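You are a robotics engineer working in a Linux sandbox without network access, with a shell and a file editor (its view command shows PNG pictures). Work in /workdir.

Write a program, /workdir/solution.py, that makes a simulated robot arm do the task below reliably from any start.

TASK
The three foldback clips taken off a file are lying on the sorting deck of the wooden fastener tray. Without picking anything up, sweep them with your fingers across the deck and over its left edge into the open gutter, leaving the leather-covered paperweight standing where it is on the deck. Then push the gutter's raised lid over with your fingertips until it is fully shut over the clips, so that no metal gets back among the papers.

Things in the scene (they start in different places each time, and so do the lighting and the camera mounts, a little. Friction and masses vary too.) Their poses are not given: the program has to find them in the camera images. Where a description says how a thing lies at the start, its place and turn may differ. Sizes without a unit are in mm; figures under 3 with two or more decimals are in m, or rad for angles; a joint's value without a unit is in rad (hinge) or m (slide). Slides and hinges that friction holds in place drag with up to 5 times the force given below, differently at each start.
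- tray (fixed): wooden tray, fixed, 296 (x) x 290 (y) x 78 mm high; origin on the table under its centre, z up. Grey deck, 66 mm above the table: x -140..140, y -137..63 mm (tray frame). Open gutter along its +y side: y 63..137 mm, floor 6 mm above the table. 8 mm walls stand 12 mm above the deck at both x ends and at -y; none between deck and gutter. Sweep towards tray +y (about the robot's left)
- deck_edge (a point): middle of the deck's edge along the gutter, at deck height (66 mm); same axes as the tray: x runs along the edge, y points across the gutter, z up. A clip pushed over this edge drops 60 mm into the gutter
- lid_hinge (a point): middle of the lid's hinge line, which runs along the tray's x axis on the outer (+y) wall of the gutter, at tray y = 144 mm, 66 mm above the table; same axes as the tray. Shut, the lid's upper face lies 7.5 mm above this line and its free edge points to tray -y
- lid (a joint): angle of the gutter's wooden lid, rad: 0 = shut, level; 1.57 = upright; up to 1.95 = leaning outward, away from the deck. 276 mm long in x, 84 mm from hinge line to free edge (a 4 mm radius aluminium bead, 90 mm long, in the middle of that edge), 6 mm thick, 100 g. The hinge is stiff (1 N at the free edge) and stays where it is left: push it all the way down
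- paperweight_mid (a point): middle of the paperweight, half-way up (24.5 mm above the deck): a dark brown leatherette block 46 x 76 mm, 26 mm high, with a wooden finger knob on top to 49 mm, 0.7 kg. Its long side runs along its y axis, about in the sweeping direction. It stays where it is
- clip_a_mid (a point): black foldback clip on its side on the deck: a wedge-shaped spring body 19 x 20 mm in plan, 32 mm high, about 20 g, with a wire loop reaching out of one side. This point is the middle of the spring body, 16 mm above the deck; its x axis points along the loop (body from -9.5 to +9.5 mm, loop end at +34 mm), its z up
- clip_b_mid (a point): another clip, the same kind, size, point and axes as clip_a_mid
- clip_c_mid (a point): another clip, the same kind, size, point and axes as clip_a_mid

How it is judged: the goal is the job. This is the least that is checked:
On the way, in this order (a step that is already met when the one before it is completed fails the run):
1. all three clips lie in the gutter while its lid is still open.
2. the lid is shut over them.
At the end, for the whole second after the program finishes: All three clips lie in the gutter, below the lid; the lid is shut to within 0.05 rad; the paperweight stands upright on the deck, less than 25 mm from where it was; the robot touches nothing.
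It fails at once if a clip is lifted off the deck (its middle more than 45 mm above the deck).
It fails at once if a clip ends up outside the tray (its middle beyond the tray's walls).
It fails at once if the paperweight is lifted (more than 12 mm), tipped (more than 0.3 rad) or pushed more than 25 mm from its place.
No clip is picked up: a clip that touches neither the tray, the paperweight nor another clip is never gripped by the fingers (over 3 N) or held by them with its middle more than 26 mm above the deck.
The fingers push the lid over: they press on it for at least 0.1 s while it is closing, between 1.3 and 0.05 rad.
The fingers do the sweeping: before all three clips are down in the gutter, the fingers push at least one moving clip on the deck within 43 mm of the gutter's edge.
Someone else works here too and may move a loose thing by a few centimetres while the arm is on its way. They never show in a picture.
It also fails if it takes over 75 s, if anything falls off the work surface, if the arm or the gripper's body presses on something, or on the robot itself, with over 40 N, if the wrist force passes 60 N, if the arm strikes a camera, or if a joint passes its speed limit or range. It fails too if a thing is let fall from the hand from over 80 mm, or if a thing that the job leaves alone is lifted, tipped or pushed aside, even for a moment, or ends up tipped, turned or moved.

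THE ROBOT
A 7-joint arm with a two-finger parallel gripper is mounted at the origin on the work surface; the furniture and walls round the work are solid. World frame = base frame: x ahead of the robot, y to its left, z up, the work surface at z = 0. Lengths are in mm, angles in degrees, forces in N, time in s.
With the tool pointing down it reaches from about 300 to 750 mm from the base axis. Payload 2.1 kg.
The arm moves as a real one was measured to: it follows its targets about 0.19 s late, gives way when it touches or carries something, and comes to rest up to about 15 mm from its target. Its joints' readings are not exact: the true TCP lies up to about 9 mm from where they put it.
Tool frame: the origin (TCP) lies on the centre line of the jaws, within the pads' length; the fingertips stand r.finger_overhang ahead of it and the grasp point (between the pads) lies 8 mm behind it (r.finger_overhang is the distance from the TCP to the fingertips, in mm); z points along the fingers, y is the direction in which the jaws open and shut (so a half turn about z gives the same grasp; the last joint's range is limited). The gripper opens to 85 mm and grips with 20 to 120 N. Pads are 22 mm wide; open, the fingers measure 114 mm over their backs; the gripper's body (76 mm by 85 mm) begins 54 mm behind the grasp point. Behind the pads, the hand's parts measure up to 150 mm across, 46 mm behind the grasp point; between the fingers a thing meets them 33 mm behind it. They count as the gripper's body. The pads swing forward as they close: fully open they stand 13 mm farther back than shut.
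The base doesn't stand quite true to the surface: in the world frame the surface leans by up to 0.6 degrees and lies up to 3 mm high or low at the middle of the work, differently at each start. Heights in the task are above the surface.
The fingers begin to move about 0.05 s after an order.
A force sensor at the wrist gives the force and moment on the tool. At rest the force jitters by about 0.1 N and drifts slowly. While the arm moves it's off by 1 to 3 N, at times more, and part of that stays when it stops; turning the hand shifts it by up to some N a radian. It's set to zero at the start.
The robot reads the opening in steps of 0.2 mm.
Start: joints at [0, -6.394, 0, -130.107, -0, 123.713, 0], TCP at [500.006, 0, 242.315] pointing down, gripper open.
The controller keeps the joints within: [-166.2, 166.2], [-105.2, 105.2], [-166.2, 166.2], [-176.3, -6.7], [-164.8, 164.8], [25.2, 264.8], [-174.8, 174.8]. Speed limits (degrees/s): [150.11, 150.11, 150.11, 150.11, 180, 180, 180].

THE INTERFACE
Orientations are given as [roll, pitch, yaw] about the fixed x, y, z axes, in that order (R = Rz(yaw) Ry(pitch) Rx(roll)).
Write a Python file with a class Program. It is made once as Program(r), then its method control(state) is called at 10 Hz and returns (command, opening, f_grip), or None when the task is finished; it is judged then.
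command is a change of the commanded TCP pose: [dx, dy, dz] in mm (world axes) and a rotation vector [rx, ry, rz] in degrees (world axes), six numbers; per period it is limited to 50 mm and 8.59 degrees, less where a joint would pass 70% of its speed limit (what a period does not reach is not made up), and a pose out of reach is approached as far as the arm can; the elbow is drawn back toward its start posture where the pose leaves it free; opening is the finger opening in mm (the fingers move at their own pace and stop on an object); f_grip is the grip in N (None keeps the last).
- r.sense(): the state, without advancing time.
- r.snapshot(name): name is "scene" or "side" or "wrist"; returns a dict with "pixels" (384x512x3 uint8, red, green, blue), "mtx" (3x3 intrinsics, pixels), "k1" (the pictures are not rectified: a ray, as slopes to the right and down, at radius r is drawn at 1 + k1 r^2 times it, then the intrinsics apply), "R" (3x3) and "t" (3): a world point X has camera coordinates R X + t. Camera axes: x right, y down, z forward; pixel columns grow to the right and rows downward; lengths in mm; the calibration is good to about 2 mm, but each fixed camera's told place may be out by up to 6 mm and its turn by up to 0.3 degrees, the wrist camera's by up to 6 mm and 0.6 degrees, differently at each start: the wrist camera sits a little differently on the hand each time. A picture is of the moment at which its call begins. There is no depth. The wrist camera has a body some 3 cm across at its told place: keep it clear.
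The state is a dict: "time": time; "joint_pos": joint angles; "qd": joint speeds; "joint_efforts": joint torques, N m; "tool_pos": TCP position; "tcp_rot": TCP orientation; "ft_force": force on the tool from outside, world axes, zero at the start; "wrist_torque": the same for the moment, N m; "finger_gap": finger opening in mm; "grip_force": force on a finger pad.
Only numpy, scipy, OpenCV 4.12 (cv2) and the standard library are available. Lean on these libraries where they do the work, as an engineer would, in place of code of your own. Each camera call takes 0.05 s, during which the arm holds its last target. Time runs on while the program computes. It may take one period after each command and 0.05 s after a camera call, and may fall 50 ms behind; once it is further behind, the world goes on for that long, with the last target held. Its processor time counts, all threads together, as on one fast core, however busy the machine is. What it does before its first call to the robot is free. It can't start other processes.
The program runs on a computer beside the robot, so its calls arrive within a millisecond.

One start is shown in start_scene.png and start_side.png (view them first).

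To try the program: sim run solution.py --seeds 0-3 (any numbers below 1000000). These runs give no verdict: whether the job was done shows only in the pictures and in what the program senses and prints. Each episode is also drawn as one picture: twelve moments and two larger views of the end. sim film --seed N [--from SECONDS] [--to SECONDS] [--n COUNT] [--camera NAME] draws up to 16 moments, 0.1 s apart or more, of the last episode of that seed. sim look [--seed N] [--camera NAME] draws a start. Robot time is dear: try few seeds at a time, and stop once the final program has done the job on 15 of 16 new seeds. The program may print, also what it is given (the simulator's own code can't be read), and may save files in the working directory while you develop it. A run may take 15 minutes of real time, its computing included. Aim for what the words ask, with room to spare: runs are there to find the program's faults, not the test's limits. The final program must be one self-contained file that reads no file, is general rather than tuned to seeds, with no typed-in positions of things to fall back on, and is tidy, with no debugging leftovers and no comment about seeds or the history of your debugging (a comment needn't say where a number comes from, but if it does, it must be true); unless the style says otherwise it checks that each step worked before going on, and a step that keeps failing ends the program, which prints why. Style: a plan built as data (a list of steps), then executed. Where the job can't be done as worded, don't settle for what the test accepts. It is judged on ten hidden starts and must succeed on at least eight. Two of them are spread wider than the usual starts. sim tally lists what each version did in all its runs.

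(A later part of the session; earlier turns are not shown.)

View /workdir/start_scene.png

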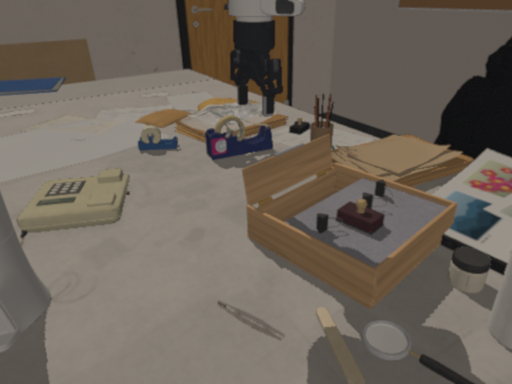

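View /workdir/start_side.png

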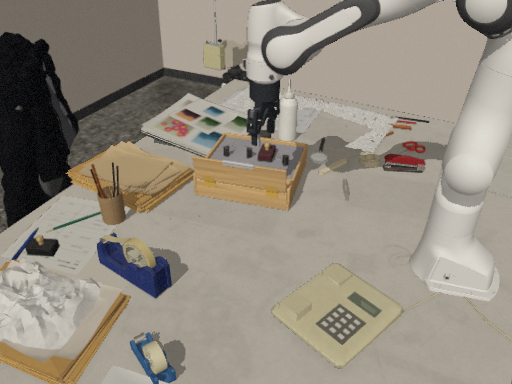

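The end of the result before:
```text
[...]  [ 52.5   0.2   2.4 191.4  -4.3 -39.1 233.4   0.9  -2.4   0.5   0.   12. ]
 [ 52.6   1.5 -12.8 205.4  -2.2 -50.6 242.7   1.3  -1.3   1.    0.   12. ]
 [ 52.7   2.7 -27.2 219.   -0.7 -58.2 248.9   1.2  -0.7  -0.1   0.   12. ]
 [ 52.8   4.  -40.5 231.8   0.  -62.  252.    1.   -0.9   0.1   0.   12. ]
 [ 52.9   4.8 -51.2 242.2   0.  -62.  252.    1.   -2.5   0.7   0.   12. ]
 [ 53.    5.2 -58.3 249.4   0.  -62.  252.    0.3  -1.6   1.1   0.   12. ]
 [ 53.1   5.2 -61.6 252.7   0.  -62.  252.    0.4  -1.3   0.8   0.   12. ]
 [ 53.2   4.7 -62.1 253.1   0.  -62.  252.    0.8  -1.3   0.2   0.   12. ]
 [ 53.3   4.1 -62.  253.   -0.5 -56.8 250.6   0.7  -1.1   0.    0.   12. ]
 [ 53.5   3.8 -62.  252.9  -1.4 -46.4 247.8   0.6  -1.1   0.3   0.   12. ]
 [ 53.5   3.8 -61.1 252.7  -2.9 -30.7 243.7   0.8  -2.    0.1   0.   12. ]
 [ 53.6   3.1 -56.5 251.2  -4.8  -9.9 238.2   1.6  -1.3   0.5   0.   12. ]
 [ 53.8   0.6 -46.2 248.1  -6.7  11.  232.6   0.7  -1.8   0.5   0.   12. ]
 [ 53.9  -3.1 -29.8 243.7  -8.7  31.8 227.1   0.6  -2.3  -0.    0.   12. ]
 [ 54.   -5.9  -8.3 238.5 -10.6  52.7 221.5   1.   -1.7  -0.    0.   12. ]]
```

View /workdir/dev/b.png

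View /workdir/dev/a.png

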